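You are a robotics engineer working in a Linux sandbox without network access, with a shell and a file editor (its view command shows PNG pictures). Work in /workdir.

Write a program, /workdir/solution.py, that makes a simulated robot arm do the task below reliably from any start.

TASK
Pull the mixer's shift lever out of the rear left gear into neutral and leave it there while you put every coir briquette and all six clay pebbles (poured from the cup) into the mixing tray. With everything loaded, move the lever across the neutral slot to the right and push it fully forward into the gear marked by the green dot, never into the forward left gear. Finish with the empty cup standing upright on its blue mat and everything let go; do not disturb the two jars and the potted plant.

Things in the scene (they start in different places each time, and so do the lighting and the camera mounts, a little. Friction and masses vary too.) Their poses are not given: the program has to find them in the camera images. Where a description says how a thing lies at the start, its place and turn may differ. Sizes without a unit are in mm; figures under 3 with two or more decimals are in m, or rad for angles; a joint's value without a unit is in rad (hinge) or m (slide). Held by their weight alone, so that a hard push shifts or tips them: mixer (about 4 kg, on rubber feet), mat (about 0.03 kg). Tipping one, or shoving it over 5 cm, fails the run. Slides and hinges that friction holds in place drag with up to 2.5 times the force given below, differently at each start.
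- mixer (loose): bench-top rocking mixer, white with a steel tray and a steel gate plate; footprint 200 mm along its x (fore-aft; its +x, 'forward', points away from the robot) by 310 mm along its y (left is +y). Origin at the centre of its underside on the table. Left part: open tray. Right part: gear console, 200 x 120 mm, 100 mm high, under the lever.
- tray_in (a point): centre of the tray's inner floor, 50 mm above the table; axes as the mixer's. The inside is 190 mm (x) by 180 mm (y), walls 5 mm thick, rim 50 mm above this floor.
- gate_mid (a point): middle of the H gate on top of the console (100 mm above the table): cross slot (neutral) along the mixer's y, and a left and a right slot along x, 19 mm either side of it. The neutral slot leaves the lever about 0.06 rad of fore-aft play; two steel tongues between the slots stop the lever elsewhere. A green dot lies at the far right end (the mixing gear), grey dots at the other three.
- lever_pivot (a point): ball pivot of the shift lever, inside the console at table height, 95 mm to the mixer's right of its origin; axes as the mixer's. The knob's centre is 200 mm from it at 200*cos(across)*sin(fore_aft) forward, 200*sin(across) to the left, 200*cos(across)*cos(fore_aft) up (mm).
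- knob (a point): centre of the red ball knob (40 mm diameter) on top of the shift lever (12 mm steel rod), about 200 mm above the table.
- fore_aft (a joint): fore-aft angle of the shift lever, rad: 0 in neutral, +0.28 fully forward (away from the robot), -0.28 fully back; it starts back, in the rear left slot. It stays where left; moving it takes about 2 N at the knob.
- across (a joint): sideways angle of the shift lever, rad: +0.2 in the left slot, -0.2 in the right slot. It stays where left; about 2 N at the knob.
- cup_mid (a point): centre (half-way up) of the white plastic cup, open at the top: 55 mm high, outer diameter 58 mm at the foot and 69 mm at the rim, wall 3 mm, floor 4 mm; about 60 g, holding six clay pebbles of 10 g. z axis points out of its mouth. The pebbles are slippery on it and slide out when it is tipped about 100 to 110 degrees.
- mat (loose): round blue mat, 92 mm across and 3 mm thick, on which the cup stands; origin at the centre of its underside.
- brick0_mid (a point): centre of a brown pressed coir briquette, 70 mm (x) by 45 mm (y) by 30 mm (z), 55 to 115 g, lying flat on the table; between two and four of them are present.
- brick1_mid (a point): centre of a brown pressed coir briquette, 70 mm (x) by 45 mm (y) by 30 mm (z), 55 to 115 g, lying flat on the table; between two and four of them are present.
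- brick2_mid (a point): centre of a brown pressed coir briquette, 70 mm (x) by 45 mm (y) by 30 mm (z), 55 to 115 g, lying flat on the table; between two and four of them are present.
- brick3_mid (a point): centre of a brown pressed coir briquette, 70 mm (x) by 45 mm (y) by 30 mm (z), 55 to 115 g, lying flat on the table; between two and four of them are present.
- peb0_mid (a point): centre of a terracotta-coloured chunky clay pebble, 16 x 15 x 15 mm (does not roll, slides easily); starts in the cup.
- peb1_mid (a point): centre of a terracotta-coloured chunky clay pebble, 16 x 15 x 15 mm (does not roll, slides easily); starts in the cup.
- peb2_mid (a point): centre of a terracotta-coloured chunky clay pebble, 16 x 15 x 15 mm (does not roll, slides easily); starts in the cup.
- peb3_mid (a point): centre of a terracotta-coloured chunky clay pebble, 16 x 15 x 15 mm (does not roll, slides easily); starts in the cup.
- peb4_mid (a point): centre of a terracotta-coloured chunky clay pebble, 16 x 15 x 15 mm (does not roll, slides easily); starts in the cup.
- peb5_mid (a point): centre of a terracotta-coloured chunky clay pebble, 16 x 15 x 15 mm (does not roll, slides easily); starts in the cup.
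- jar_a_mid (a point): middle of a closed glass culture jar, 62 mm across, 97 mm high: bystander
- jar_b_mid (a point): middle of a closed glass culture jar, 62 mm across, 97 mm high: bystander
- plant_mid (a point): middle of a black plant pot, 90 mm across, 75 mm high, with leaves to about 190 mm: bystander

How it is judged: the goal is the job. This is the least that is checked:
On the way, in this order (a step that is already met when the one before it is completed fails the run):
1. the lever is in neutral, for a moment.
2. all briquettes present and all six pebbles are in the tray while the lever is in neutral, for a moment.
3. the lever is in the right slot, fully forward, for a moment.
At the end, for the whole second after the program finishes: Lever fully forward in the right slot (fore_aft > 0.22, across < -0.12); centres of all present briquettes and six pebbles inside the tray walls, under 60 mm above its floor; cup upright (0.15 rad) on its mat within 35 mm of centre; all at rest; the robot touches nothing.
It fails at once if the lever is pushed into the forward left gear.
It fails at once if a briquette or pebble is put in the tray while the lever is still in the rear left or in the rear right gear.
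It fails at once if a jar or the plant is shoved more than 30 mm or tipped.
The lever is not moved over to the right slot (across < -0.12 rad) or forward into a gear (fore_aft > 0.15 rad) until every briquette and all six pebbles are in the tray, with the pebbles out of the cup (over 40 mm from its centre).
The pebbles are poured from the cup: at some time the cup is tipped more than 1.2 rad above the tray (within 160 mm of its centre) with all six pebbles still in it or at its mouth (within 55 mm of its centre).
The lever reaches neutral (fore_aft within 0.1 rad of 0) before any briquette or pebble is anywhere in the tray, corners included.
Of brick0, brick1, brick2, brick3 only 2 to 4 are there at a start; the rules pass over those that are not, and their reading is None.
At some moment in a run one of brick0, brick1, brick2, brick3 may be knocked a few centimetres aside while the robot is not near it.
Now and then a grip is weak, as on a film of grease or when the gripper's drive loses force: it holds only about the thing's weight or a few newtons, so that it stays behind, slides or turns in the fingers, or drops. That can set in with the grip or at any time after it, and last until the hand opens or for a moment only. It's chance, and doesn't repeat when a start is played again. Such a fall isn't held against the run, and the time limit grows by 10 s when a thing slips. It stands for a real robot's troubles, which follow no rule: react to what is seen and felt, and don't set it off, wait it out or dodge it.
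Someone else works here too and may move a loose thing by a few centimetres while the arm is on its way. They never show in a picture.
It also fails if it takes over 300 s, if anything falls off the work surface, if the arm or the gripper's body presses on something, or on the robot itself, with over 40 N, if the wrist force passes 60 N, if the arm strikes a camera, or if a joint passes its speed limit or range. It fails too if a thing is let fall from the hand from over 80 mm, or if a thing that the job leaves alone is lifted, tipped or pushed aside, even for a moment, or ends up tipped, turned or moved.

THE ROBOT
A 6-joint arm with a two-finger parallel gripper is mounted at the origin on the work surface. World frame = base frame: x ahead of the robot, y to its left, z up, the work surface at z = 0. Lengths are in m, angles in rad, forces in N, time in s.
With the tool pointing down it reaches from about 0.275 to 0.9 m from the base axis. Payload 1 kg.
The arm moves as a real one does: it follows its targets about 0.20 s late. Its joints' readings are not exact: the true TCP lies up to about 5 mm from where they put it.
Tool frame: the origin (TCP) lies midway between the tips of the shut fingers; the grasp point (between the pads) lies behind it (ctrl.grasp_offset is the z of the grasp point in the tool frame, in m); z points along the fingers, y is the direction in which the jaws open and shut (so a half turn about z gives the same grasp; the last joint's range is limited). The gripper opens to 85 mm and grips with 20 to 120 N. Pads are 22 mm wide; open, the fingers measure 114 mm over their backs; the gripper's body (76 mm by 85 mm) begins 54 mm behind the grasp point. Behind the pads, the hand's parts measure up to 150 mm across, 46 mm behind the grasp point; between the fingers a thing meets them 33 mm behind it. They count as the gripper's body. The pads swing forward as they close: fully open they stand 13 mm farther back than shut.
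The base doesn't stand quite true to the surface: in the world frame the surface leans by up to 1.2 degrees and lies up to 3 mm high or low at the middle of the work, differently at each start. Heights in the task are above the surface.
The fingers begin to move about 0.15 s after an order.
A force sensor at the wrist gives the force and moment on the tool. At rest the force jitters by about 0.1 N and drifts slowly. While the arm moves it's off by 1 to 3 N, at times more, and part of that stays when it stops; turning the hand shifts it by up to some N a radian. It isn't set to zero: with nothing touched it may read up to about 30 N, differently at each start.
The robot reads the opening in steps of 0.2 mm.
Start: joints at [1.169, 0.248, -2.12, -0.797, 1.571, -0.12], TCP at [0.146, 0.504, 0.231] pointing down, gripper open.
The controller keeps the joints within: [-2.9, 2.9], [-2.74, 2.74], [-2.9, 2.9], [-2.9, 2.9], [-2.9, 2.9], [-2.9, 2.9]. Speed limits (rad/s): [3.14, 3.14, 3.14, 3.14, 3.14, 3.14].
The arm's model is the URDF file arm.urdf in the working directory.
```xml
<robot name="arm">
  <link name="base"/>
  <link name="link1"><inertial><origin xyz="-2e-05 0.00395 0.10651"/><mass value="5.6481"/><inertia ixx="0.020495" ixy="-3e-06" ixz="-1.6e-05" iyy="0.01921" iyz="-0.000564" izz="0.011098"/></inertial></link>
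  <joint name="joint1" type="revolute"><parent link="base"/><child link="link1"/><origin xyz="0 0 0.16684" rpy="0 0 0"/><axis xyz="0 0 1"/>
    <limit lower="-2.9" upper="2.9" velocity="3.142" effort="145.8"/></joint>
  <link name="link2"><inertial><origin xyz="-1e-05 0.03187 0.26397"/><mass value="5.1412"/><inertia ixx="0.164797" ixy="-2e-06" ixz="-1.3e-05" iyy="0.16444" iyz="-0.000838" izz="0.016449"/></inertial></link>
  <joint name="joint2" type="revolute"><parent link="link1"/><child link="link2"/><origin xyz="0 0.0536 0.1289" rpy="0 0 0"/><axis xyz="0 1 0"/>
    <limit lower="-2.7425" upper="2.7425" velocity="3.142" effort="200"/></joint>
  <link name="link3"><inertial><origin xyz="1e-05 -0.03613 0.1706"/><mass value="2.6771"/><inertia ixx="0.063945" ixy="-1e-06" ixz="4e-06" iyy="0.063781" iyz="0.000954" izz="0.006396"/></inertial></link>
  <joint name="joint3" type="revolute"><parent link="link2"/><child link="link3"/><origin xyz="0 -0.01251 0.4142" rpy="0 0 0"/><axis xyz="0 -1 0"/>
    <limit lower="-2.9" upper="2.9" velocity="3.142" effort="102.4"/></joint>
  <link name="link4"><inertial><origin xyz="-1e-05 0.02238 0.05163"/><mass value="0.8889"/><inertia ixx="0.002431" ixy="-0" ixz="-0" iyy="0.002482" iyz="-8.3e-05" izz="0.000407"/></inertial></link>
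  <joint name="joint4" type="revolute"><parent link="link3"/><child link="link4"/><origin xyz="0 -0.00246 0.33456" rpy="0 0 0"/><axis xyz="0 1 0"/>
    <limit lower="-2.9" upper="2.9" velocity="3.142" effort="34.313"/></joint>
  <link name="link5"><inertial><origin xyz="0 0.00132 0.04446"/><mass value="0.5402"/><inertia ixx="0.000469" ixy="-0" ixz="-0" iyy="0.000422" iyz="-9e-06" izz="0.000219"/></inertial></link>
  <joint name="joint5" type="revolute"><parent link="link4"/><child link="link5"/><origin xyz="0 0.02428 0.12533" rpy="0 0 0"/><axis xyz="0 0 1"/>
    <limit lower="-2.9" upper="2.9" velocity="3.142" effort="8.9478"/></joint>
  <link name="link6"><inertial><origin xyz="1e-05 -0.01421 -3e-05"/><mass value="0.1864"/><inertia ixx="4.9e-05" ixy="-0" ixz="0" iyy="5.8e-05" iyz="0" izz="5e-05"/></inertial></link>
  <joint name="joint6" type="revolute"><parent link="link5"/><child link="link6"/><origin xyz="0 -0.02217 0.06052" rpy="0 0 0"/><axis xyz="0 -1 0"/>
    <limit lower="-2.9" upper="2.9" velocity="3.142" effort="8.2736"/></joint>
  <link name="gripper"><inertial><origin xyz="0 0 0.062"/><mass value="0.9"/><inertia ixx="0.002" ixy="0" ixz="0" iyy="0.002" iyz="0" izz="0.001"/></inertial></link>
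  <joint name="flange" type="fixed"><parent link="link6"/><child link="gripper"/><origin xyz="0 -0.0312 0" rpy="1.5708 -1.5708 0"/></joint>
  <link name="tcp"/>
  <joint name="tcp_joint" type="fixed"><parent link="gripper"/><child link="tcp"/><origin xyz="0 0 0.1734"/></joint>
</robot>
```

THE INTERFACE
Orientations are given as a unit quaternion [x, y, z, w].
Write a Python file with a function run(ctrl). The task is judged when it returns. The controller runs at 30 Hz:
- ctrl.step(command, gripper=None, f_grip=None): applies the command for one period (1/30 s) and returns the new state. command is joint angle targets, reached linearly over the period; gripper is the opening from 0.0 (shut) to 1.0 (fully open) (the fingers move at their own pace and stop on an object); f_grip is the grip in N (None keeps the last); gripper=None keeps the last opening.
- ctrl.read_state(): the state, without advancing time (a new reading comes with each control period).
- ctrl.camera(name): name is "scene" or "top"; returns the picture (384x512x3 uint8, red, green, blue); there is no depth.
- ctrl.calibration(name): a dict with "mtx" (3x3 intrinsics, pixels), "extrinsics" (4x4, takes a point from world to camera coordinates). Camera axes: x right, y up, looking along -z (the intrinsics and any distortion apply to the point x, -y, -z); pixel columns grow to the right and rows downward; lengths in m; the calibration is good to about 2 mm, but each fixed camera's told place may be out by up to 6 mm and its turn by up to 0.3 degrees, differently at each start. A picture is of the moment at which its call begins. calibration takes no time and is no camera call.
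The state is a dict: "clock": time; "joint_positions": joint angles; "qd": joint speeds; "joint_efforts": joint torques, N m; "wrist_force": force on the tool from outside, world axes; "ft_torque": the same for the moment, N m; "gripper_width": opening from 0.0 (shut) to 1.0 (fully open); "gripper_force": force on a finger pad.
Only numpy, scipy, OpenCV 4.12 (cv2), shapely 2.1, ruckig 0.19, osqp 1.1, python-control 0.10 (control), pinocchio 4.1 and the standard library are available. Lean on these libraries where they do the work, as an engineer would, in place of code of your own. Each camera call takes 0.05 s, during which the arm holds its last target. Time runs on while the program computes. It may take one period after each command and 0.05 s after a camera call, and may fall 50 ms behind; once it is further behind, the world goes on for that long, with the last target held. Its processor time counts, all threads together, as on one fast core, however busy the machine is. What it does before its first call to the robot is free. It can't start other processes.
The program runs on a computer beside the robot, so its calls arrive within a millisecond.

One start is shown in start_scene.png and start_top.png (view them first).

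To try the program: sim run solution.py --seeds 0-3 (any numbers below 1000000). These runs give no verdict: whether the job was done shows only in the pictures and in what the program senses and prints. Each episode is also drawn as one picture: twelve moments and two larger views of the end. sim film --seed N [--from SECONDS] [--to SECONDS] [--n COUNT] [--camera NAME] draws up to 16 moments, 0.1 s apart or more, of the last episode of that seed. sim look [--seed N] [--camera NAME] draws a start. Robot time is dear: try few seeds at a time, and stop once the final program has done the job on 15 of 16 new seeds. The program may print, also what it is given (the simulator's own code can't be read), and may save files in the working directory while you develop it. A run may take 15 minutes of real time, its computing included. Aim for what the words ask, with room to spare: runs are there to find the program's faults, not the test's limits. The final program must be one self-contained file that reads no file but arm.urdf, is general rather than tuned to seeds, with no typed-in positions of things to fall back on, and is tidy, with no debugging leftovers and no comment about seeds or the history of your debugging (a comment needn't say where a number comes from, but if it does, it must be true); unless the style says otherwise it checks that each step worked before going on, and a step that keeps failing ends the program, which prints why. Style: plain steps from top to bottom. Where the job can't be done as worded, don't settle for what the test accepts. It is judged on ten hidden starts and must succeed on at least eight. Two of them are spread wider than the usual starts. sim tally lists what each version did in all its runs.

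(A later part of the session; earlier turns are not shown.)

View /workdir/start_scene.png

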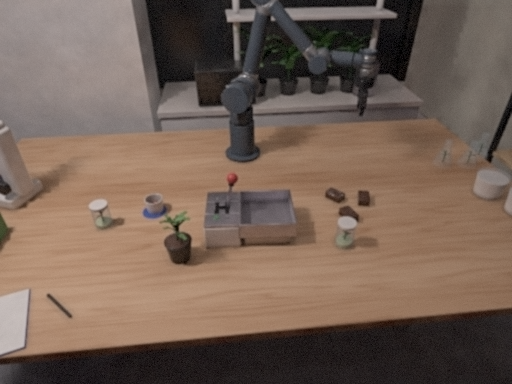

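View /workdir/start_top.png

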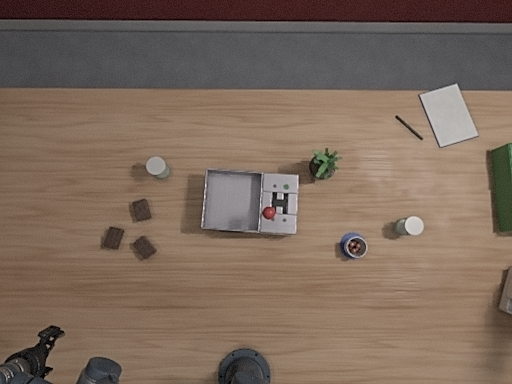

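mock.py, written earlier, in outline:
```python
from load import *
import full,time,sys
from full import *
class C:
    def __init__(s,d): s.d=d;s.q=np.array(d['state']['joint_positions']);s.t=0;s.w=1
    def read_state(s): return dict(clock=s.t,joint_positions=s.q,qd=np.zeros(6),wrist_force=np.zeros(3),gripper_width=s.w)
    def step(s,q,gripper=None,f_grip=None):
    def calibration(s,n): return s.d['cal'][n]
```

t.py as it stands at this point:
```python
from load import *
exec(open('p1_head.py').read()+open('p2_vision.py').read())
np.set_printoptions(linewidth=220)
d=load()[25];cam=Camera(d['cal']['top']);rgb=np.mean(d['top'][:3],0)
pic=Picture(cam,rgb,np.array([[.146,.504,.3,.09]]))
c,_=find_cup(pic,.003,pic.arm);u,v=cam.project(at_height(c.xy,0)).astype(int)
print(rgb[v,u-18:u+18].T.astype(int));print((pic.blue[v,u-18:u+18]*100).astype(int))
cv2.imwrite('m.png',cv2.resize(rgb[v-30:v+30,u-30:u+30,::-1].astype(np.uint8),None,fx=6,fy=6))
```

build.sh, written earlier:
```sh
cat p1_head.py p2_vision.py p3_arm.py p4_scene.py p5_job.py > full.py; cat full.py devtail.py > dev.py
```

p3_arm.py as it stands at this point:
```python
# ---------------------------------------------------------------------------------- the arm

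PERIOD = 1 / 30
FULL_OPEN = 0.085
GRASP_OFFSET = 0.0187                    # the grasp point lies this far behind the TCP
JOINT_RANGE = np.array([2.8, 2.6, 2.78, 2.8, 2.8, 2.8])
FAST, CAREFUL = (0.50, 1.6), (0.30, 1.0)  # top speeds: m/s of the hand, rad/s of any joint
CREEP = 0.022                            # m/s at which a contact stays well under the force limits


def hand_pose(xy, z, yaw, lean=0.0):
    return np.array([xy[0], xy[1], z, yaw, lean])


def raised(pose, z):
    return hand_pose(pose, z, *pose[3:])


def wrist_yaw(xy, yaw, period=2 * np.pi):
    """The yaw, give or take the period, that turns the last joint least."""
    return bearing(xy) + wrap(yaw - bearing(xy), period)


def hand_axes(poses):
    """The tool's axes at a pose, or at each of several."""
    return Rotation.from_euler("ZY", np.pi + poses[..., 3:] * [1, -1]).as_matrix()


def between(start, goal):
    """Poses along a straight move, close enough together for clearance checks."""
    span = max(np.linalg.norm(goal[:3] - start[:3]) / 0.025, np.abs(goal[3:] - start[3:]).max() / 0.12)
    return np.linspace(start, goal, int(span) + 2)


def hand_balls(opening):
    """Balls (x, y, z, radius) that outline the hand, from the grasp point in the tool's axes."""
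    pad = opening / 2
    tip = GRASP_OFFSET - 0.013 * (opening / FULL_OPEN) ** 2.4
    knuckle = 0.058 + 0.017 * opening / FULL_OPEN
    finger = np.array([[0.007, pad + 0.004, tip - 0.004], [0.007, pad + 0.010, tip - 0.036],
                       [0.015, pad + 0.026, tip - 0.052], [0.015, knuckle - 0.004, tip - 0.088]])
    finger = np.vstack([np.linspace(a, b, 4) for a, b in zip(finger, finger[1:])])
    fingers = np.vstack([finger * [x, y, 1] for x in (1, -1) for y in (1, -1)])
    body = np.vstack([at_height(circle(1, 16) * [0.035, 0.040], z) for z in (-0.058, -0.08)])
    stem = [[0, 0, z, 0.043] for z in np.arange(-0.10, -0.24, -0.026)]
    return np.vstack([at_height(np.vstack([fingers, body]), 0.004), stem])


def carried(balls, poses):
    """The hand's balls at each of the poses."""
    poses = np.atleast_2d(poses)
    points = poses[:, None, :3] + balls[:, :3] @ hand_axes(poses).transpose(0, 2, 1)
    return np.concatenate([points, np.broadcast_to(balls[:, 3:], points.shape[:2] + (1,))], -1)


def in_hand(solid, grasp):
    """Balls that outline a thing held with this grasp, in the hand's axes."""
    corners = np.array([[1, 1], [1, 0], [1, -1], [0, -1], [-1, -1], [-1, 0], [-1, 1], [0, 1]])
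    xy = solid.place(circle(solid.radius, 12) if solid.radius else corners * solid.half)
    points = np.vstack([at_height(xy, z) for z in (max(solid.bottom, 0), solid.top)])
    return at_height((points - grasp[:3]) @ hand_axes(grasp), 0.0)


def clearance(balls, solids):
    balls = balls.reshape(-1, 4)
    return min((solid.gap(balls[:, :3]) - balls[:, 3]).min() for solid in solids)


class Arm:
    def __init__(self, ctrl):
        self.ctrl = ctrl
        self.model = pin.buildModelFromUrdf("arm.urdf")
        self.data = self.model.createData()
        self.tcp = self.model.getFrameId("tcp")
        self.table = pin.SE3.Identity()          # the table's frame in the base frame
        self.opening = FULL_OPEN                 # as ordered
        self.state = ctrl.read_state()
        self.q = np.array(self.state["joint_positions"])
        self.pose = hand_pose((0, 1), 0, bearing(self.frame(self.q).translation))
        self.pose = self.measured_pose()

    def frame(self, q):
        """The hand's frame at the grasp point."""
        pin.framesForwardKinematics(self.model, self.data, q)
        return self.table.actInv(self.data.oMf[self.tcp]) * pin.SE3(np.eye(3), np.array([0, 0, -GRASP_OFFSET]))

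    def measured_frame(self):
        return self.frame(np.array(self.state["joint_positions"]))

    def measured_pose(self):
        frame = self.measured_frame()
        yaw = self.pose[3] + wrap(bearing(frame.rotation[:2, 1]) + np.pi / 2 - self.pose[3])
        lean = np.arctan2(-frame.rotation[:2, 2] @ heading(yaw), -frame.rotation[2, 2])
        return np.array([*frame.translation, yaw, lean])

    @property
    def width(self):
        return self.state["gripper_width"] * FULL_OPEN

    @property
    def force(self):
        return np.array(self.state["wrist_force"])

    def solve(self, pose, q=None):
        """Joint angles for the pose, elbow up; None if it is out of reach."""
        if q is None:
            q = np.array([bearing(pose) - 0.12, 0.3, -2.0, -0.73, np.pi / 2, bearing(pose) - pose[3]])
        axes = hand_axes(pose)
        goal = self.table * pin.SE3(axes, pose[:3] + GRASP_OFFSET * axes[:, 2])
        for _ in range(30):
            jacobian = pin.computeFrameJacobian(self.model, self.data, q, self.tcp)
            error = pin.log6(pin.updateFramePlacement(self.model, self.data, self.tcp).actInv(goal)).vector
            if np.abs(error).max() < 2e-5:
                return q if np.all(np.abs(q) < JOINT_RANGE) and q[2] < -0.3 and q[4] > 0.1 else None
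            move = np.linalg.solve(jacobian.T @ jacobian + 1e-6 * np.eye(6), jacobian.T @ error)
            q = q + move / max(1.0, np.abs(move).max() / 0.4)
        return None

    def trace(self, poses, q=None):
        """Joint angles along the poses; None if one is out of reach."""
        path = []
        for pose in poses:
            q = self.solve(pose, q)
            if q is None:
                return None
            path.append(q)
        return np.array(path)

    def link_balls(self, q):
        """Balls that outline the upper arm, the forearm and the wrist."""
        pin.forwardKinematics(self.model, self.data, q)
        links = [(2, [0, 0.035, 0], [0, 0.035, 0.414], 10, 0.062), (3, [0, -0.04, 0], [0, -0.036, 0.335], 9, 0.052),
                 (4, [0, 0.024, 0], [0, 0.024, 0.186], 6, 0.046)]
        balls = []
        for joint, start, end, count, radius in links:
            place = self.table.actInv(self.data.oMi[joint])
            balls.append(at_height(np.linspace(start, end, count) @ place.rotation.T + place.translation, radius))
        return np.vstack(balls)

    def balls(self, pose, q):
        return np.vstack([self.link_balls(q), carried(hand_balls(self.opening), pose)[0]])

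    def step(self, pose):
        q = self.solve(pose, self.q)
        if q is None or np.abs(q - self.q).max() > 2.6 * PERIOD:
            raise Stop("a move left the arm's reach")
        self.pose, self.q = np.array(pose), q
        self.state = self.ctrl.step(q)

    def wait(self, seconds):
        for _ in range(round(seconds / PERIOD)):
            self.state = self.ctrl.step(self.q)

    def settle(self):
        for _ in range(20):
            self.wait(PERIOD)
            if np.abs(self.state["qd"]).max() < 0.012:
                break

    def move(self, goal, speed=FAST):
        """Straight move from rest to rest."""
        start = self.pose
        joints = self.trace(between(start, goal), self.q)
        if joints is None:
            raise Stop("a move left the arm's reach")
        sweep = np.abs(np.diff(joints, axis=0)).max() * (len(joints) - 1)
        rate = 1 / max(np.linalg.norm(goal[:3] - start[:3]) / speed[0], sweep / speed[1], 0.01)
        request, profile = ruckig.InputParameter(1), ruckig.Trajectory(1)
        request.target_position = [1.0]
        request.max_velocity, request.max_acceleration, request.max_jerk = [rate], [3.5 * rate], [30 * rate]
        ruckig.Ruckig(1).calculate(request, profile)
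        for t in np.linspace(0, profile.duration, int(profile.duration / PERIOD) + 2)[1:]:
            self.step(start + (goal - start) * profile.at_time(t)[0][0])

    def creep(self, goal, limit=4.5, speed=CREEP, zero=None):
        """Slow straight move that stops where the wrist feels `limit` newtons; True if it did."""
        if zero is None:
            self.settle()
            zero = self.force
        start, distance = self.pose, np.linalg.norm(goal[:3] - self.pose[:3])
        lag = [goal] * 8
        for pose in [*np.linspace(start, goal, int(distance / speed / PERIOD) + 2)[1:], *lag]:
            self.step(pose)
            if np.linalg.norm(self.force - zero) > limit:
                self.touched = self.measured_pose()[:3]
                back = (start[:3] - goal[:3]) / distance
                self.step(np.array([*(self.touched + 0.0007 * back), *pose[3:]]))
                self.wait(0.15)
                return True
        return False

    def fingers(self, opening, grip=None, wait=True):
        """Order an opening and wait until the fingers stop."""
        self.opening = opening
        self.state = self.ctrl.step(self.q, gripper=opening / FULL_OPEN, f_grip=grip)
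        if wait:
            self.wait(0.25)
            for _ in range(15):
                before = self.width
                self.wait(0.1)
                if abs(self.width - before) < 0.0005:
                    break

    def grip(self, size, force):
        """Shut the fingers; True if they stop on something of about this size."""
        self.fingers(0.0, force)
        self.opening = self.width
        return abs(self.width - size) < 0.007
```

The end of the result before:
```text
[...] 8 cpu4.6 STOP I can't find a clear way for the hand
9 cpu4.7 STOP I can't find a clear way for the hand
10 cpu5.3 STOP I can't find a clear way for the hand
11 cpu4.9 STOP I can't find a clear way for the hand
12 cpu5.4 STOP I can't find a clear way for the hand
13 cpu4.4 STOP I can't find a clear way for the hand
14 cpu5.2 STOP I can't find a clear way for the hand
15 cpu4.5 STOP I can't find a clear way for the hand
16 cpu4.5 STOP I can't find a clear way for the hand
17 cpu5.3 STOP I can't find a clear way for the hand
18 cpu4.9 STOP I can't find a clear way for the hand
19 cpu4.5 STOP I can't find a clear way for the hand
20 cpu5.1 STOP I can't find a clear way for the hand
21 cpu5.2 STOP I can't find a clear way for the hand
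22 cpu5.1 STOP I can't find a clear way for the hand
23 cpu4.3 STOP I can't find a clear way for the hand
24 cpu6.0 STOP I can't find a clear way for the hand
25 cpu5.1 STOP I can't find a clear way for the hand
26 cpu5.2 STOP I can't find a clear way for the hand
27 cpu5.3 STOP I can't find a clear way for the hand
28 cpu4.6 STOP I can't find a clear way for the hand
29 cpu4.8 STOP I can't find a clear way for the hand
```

```bash
cd /workdir; cat > t.py <<'E'
from mock import *
c=C(load()[0]);arm=Arm(c);sc=Scene(c,arm);sc.look()
print(arm.pose,arm.solve(arm.pose),arm.solve(arm.pose,arm.q),arm.q)
print(arm.link_balls(arm.q))
for xy in([.62,.42],[.24,.36],[.24,-.36]):
  xy=sc.free_spot(xy,.1);g=hand_pose(xy,.14,bearing(xy));print(g,arm.solve(g),arm.solve(raised(g,0)))
  print(room_along(arm,[arm.pose,g],hand_balls(.085),sc.obstacles()))
E
python t.py
```

```text
DBG cup 0.2165796011686325 0.4072408
[0.145 0.503 0.249 1.289 0.006] None None [ 1.169  0.248 -2.12  -0.791  1.571 -0.12 ]
[[-0.082  0.035  0.296  0.062]
 [-0.077  0.045  0.34   0.062]
 [-0.073  0.055  0.385  0.062]
 [-0.068  0.066  0.43   0.062]
 [-0.064  0.076  0.474  0.062]
 [-0.059  0.087  0.519  0.062]
 [-0.055  0.097  0.563  0.062]
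 [-0.051  0.107  0.608  0.062]
 [-0.046  0.118  0.653  0.062]
 [-0.042  0.128  0.697  0.062]
 [ 0.039  0.094  0.697  0.052]
 [ 0.05   0.121  0.667  0.052]
 [ 0.061  0.148  0.637  0.052]
 [ 0.072  0.175  0.607  0.052]
 [ 0.083  0.202  0.577  0.052]
 [ 0.094  0.23   0.548  0.052]
 [ 0.105  0.257  0.518  0.052]
 [ 0.116  0.284  0.488  0.052]
 [ 0.127  0.311  0.458  0.052]
 [ 0.073  0.333  0.458  0.046]
 [ 0.088  0.367  0.458  0.046]
 [ 0.103  0.402  0.458  0.046]
 [ 0.117  0.436  0.457  0.046]
 [ 0.132  0.47   0.457  0.046]
 [ 0.146  0.504  0.457  0.046]]
[0.5   0.57  0.14  0.851 0.   ] None None
-inf
[0.23  0.36  0.14  1.002 0.   ] None None
-inf
[ 0.245 -0.36   0.14  -0.973  0.   ] None None
-inf
```

```bash
cd /workdir; python - <<'E'
s=open('p3_arm.py').read()
s=s.replace("""            jacobian = pin.computeFrameJacobian(self.model, self.data, q, self.tcp)
            error = pin.log6(pin.updateFramePlacement(self.model, self.data, self.tcp).actInv(goal)).vector
""","""            pin.framesForwardKinematics(self.model, self.data, q)
            error = pin.log6(self.data.oMf[self.tcp].actInv(goal)).vector
""").replace("            move = np.linalg","            jacobian = pin.computeFrameJacobian(self.model, self.data, q, self.tcp)\n            move = np.linalg")
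open('p3_arm.py','w').write(s)
E
sh build.sh; python mock.py
```

```text
0 cpu2.6 [0.13 r35 l0.0 o79 n3 z0.17] [0.10 r25 l0.0 o79 n3 z0.17] [0.09 r64 l0.0 o79 n3 z0.17] cup -1.50 0.8 [0.17  0.175] 2.0s pour -1.57
1 cpu2.9 [0.14 r14 l0.0 o79 n4 z0.17] [0.11 r76 l0.0 o79 n3 z0.17] [0.09 r63 l0.0 o79 n4 z0.17] [0.06 r162 l0.0 o79 n3 z0.17] cup 0.75 0.8 [0.17  0.175] 4.5s pour -1.57
2 cpu2.3 [0.14 r105 l0.0 o79 n3 z0.17] [0.12 r62 l0.0 o79 n4 z0.21] [0.10 r45 l0.0 o79 n3 z0.17] STOP there is no room for the hand round the cup
3 cpu3.6 [0.13 r92 l0.0 o79 n3 z0.17] [0.10 r55 l0.0 o79 n3 z0.17] [0.14 r67 l0.0 o79 n3 z0.17] [0.11 r42 l0.0 o79 n4 z0.21] cup 1.00 0.8 [0.17  0.175] 4.7s pour -1.57
4 cpu3.2 [0.09 r61 l0.0 o79 n4 z0.17] [0.11 r35 l0.0 o79 n3 z0.17] [0.07 r60 l0.0 o79 n3 z0.17] [0.10 r130 l0.0 o79 n3 z0.17] cup -1.50 0.8 [0.28  0.28  0.175] 3.5s pour -1.57
5 cpu1.6 [0.17 r55 l0.0 o79 n3 z0.17] [0.13 r73 l0.0 o79 n3 z0.17] cup -1.50 0.8 [0.17  0.175] 2.2s pour -1.57
6 cpu3.0 [0.14 r45 l0.0 o79 n3 z0.17] [0.11 r80 l0.0 o79 n3 z0.17] [0.10 r50 l0.0 o79 n4 z0.17] [0.12 r89 l0.0 o79 n4 z0.17] cup -1.50 0.8 [0.17  0.175] 2.6s pour -1.57
7 cpu2.1 [0.15 r40 l0.0 o79 n3 z0.17] [0.10 r91 l0.0 o79 n4 z0.17] cup -1.50 0.8 [0.17  0.175] 2.3s pour -1.57
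8 cpu1.9 [0.14 r49 l0.0 o79 n4 z0.17] [0.11 r121 l0.0 o79 n3 z0.17] cup -1.50 0.8 [0.17  0.175] 2.6s pour -1.57
9 cpu3.2 [0.11 r47 l0.0 o79 n3 z0.17] [0.11 r73 l0.0 o79 n3 z0.17] [0.13 r35 l0.0 o79 n3 z0.21] cup -1.50 0.8 [0.21  0.21  0.21  0.175] 4.3s pour -1.30
10 cpu2.5 [0.10 r39 l0.0 o79 n3 z0.28] [0.08 r106 l0.0 o79 n3 z0.17] [0.08 r34 l0.0 o79 n3 z0.17] cup -1.50 0.8 [0.17  0.175] 2.3s pour -1.57
11 cpu4.3 [0.12 r49 l0.0 o79 n3 z0.17] [0.12 r83 l0.0 o79 n3 z0.17] [0.14 r73 l0.0 o79 n3 z0.17] cup -1.50 0.8 [0.21  0.21  0.21  0.175] 4.3s pour -1.57
12 cpu3.8 [0.15 r112 l0.0 o79 n3 z0.17] [0.10 r148 l0.0 o79 n3 z0.17] [0.18 r21 l0.0 o85 n0 z0.00] [0.12 r48 l0.0 o79 n3 z0.21] cup -1.50 0.8 [0.21  0.21  0.21  0.175] 4.4s pour -1.29
13 cpu2.3 [0.11 r37 l0.0 o79 n3 z0.17] [0.11 r47 l0.0 o79 n3 z0.17] [0.08 r98 l0.0 o79 n4 z0.17] cup -1.50 0.8 [0.17  0.175] 2.5s pour -1.30
14 cpu2.5 [0.12 r73 l0.0 o79 n3 z0.17] [0.10 r96 l0.0 o79 n3 z0.17] [0.11 r20 l0.0 o79 n3 z0.28] cup -1.50 0.8 [0.17  0.175] 2.1s pour -1.57
15 cpu1.9 [0.10 r77 l0.0 o79 n3 z0.21] [0.11 r79 l0.0 o79 n3 z0.17] cup -1.50 0.8 [0.17  0.175] 2.5s pour -1.57
16 cpu2.1 [0.12 r86 l0.0 o79 n3 z0.17] [0.08 r75 l0.0 o79 n3 z0.17] cup -1.50 0.8 [0.28  0.28  0.175] 3.6s pour -1.30
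17 cpu2.5 [0.12 r78 l0.0 o79 n3 z0.17] [0.13 r42 l0.0 o79 n4 z0.17] [0.11 r103 l0.0 o79 n3 z0.17] cup 1.50 0.8 [0.17  0.175] 6.0s pour -1.57
18 cpu3.7 [0.17 r55 l0.0 o79 n3 z0.17] [0.09 r50 l0.0 o79 n4 z0.17] [0.10 r79 l0.0 o79 n4 z0.17] cup -1.50 0.8 [0.17  0.175] 2.0s pour -1.57
19 cpu2.8 [0.16 r35 l0.0 o79 n3 z0.28] [0.10 r68 l0.0 o79 n4 z0.21] cup -1.50 0.8 [0.17  0.175] 2.5s pour -1.57
20 cpu3.9 [0.10 r59 l0.0 o79 n3 z0.21] [0.11 r31 l0.0 o79 n3 z0.17] [0.17 r75 l0.0 o79 n3 z0.17] [0.15 r24 l0.0 o79 n3 z0.17] cup -1.50 0.8 [0.21  0.21  0.21  0.175] 4.5s pour -1.29
21 cpu3.1 [0.10 r121 l0.0 o79 n3 z0.17] [0.10 r61 l0.0 o79 n3 z0.17] [0.12 r14 l0.3 o61 n4 z0.17] [0.13 r126 l0.0 o79 n3 z0.17] cup -1.50 0.8 [0.28  0.28  0.175] 3.6s pour -1.30
22 cpu1.6 [0.13 r17 l0.0 o79 n4 z0.17] [0.13 r89 l0.0 o79 n3 z0.17] cup -1.50 0.8 [0.17  0.175] 2.3s pour -1.32
23 cpu2.2 [0.12 r117 l0.0 o79 n4 z0.21] [0.11 r36 l0.0 o79 n3 z0.17] cup -1.50 0.8 [0.17  0.175] 2.5s pour -1.29
24 cpu3.9 [0.14 r14 l-0.55 o79 n3 z0.17] [0.10 r89 l0.0 o79 n3 z0.17] [0.10 r162 l0.0 o79 n3 z0.17] [0.06 r84 l0.0 o79 n4 z0.17] cup -2.00 0.8 [0.28  0.28  0.175] 3.5s pour -1.60
25 cpu3.9 [0.19 r40 l0.0 o79 n3 z0.17] [0.14 r44 l0.0 o79 n4 z0.17] [0.08 r84 l0.0 o79 n4 z0.21] [0.11 r103 l0.0 o79 n3 z0.17] cup -1.50 0.8 [0.17  0.175] 2.2s pour -1.57
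26 cpu1.7 [0.12 r65 l0.0 o79 n3 z0.17] [0.09 r112 l0.0 o79 n3 z0.17] cup -1.50 0.8 [0.17  0.175] 2.3s pour -1.57
27 cpu2.8 [0.15 r54 l0.0 o79 n3 z0.17] [0.11 r98 l0.0 o79 n3 z0.17] [0.09 r19 l0.0 o85 n0 z0.00] cup -1.50 0.8 [0.21  0.21  0.21  0.175] 4.2s pour -1.29
28 cpu3.0 [0.13 r48 l0.0 o85 n0 z0.00] [0.12 r79 l0.0 o79 n3 z0.17] [0.12 r112 l0.0 o79 n3 z0.17] cup -1.75 0.8 [0.28  0.28  0.175] 3.7s pour -1.57
29 cpu2.2 [0.14 r77 l0.0 o79 n3 z0.17] [0.13 r70 l0.0 o79 n3 z0.17] STOP there is no room to tip the cup over the tray
```

```bash
cd /workdir; cat > t.py <<'E'
from mock import *
D=load()
for k in (2,29,11):
  c=C(D[k]);arm=Arm(c);sc=Scene(c,arm);sc.look();sc.bricks=[]
  cup=sc.cup;S=sc.obstacles(cup);print(k,cup.xy,[round(float(s.gap_in_plan(cup.xy)),3) for s in S])
  if k==2:
   for lean in (.8,.6,.45):
    for t in np.arange(-2.75,2.8,.25):
      p=hand_pose(cup.xy,.047,bearing(cup.xy)+t,lean);q=arm.solve(p)
      h=[clearance(carried(hand_balls(.085),p),[s]) for s in S]
      l=None if q is None else arm.link_balls(q)[13:]
      if min(h)>-.01:print(lean,t,np.argmin(h),round(min(h),3),None if q is None else (round(clearance(l,S[:7]+S[8:]),3),round((l[:,2]-l[:,3]).min(),3)))
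  g=hand_pose(cup.xy,.047,0,.8);balls=np.vstack([hand_balls(.069),in_hand(cup,g)]);m=sc.mixer.place(TRAY_MID)
  for t in (.25,0,-.25,-.5,-.75):
    for z,tip in ((0.175, 0), (0.155, 1.3), (0.148, POUR_TIP),(0.148, POUR_TIP+.2)):
      p=hand_pose(m,z,bearing(m)-np.pi/2+t,.8-tip);h=[clearance(carried(balls,p),[s]) for s in S]
      print(t,tip,np.argmin(h),round(min(h),3),arm.solve(p))
E
python t.py
```

```text
DBG cup 0.2741561532020569 0.51966095
2 [ 0.62  -0.291] [0.139, 0.264, 0.449, 0.265, 0.31, 0.231, 0.247, 0.595, 0.523, 0.205, 0.072, 0.035]
0.8 -2.75 11 0.041 (np.float64(0.085), np.float64(0.02))
0.8 -2.5 11 0.031 (np.float64(0.106), np.float64(0.04))
0.8 -2.25 11 0.023 (np.float64(0.112), np.float64(0.073))
0.8 -2.0 11 0.015 (np.float64(0.086), np.float64(0.118))
0.8 -1.75 11 0.005 (np.float64(0.069), np.float64(0.146))
0.8 2.5 11 0.006 (np.float64(-0.022), np.float64(0.024))
0.8 2.75 11 0.016 None
0.6 -2.75 11 0.035 (np.float64(0.078), np.float64(0.074))
0.6 -2.5 11 0.032 (np.float64(0.097), np.float64(0.091))
0.6 -2.25 11 0.022 (np.float64(0.101), np.float64(0.115))
0.6 -2.0 11 0.011 (np.float64(0.092), np.float64(0.146))
0.6 -1.75 11 -0.004 (np.float64(0.08), np.float64(0.173))
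0.6 2.5 11 -0.003 (np.float64(0.012), np.float64(0.078))
0.6 2.75 11 0.012 None
0.45 -2.75 11 0.024 (np.float64(0.081), np.float64(0.111))
0.45 -2.5 11 0.024 (np.float64(0.084), np.float64(0.124))
0.45 -2.25 11 0.02 (np.float64(0.079), np.float64(0.142))
0.45 -2.0 11 0.006 (np.float64(0.072), np.float64(0.164))
0.45 2.5 11 -0.009 (np.float64(0.042), np.float64(0.114))
0.45 2.75 11 0.008 None
0.25 0 6 0.013 [-0.191  0.648 -1.628 -0.204  2.223  0.837]
0.25 1.3 0 0.047 [ 0.177  0.684 -1.989 -1.207  1.081  1.351]
0.25 2.25 2 0.017 [ 0.355  1.106 -1.906 -1.568  0.122  1.443]
0.25 2.45 2 -0.003 None
0 0 6 0.014 [-0.216  0.615 -1.818 -0.536  2.315  1.106]
0 1.3 0 0.05 [ 0.18   0.659 -1.902 -0.958  1.072  1.638]
0 2.25 2 0.017 [ 0.346  0.865 -1.456  0.324  0.256  2.659]
0 2.45 2 -0.003 None
-0.25 0 6 0.017 [-0.229  0.633 -1.991 -0.952  2.366  1.429]
-0.25 1.3 6 0.052 [ 0.173  0.65  -1.802 -0.72   1.095  1.912]
-0.25 2.25 2 0.017 None
-0.25 2.45 2 -0.003 None
-0.5 0 6 0.008 [-0.227  0.712 -2.113 -1.41   2.359  1.788]
-0.5 1.3 0 0.051 [ 0.157  0.656 -1.699 -0.512  1.146  2.167]
-0.5 2.25 2 0.017 None
-0.5 2.45 8 -0.009 None
-0.75 0 6 0.007 [-0.207  0.819 -2.172 -1.82   2.284  2.143]
-0.75 1.3 0 0.048 [ 0.135  0.672 -1.602 -0.342  1.218  2.401]
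-0.75 2.25 2 0.017 None
-0.75 2.45 8 -0.01 None
DBG cup 0.29453548789024353 0.47339103
29 [ 0.568 -0.353] [0.171, 0.296, 0.481, 0.296, 0.349, 0.273, 0.29, 0.579, 0.116, 0.608, 0.119, 0.092]
0.25 0 6 0.009 [-0.279  0.468 -1.949 -0.309  2.196  0.777]
0.25 1.3 0 0.048 [ 0.155  0.578 -2.305 -1.41   1.08   1.364]
0.25 2.25 2 0.017 [ 0.369  0.895 -2.248 -1.317  0.125  1.829]
0.25 2.45 2 -0.003 None
0 0 6 0.016 [-0.312  0.446 -2.119 -0.614  2.293  1.027]
0 1.3 6 0.047 [ 0.158  0.526 -2.222 -1.139  1.072  1.652]
0 2.25 2 0.017 [ 0.354  0.717 -1.774  0.22   0.293  2.727]
0 2.45 2 -0.003 None
-0.25 0 6 0.011 [-0.332  0.48  -2.288 -1.025  2.356  1.331]
-0.25 1.3 6 0.048 [ 0.149  0.498 -2.129 -0.89   1.097  1.923]
-0.25 2.25 2 0.017 None
-0.25 2.45 2 -0.003 None
-0.5 0 6 0.005 [-0.335  0.601 -2.422 -1.531  2.368  1.682]
-0.5 1.3 0 0.049 [ 0.131  0.49  -2.035 -0.679  1.148  2.174]
-0.5 2.25 2 0.017 None
-0.5 2.45 2 -0.003 None
-0.75 0 6 0.006 [-0.318  0.778 -2.49  -2.033  2.312  2.047]
-0.75 1.3 0 0.047 [ 0.104  0.495 -1.95  -0.512  1.218  2.403]
-0.75 2.25 2 0.017 None
-0.75 2.45 2 -0.004 None
DBG cup 0.29481521248817444 0.46385762
11 [ 0.364 -0.335] [0.181, 0.306, 0.491, 0.338, 0.309, 0.25, 0.26, 0.405, 0.201, 0.648, 0.348, 0.319]
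0.25 0 6 0.014 [-0.283  0.426 -2.017 -0.327  2.188  0.761]
0.25 1.3 0 0.047 [ 0.17   0.558 -2.375 -1.46   1.079  1.368]
0.25 2.25 2 0.017 [ 0.394  0.838 -2.308 -1.216  0.129  1.933]
0.25 2.45 2 -0.003 None
0 0 6 0.016 [-0.318  0.406 -2.183 -0.623  2.286  1.005]
0 1.3 0 0.05 [ 0.173  0.499 -2.293 -1.181  1.072  1.655]
0 2.25 2 0.017 [ 0.378  0.686 -1.841  0.2    0.303  2.744]
0 2.45 2 -0.003 None
-0.25 0 6 0.016 [-0.341  0.443 -2.352 -1.032  2.353  1.302]
-0.25 1.3 6 0.054 [ 0.164  0.465 -2.201 -0.927  1.097  1.926]
-0.25 2.25 2 0.017 None
-0.25 2.45 2 -0.003 None
-0.5 0 6 0.008 [-0.346  0.576 -2.491 -1.552  2.369  1.65 ]
-0.5 1.3 0 0.051 [ 0.144  0.453 -2.108 -0.714  1.148  2.176]
-0.5 2.25 2 0.017 None
-0.5 2.45 2 -0.003 None
-0.75 0 6 0.007 [-0.33   0.78  -2.564 -2.088  2.319  2.017]
-0.75 1.3 0 0.048 [ 0.117  0.456 -2.024 -0.547  1.219  2.404]
-0.75 2.25 2 0.017 None
-0.75 2.45 2 -0.003 None
```

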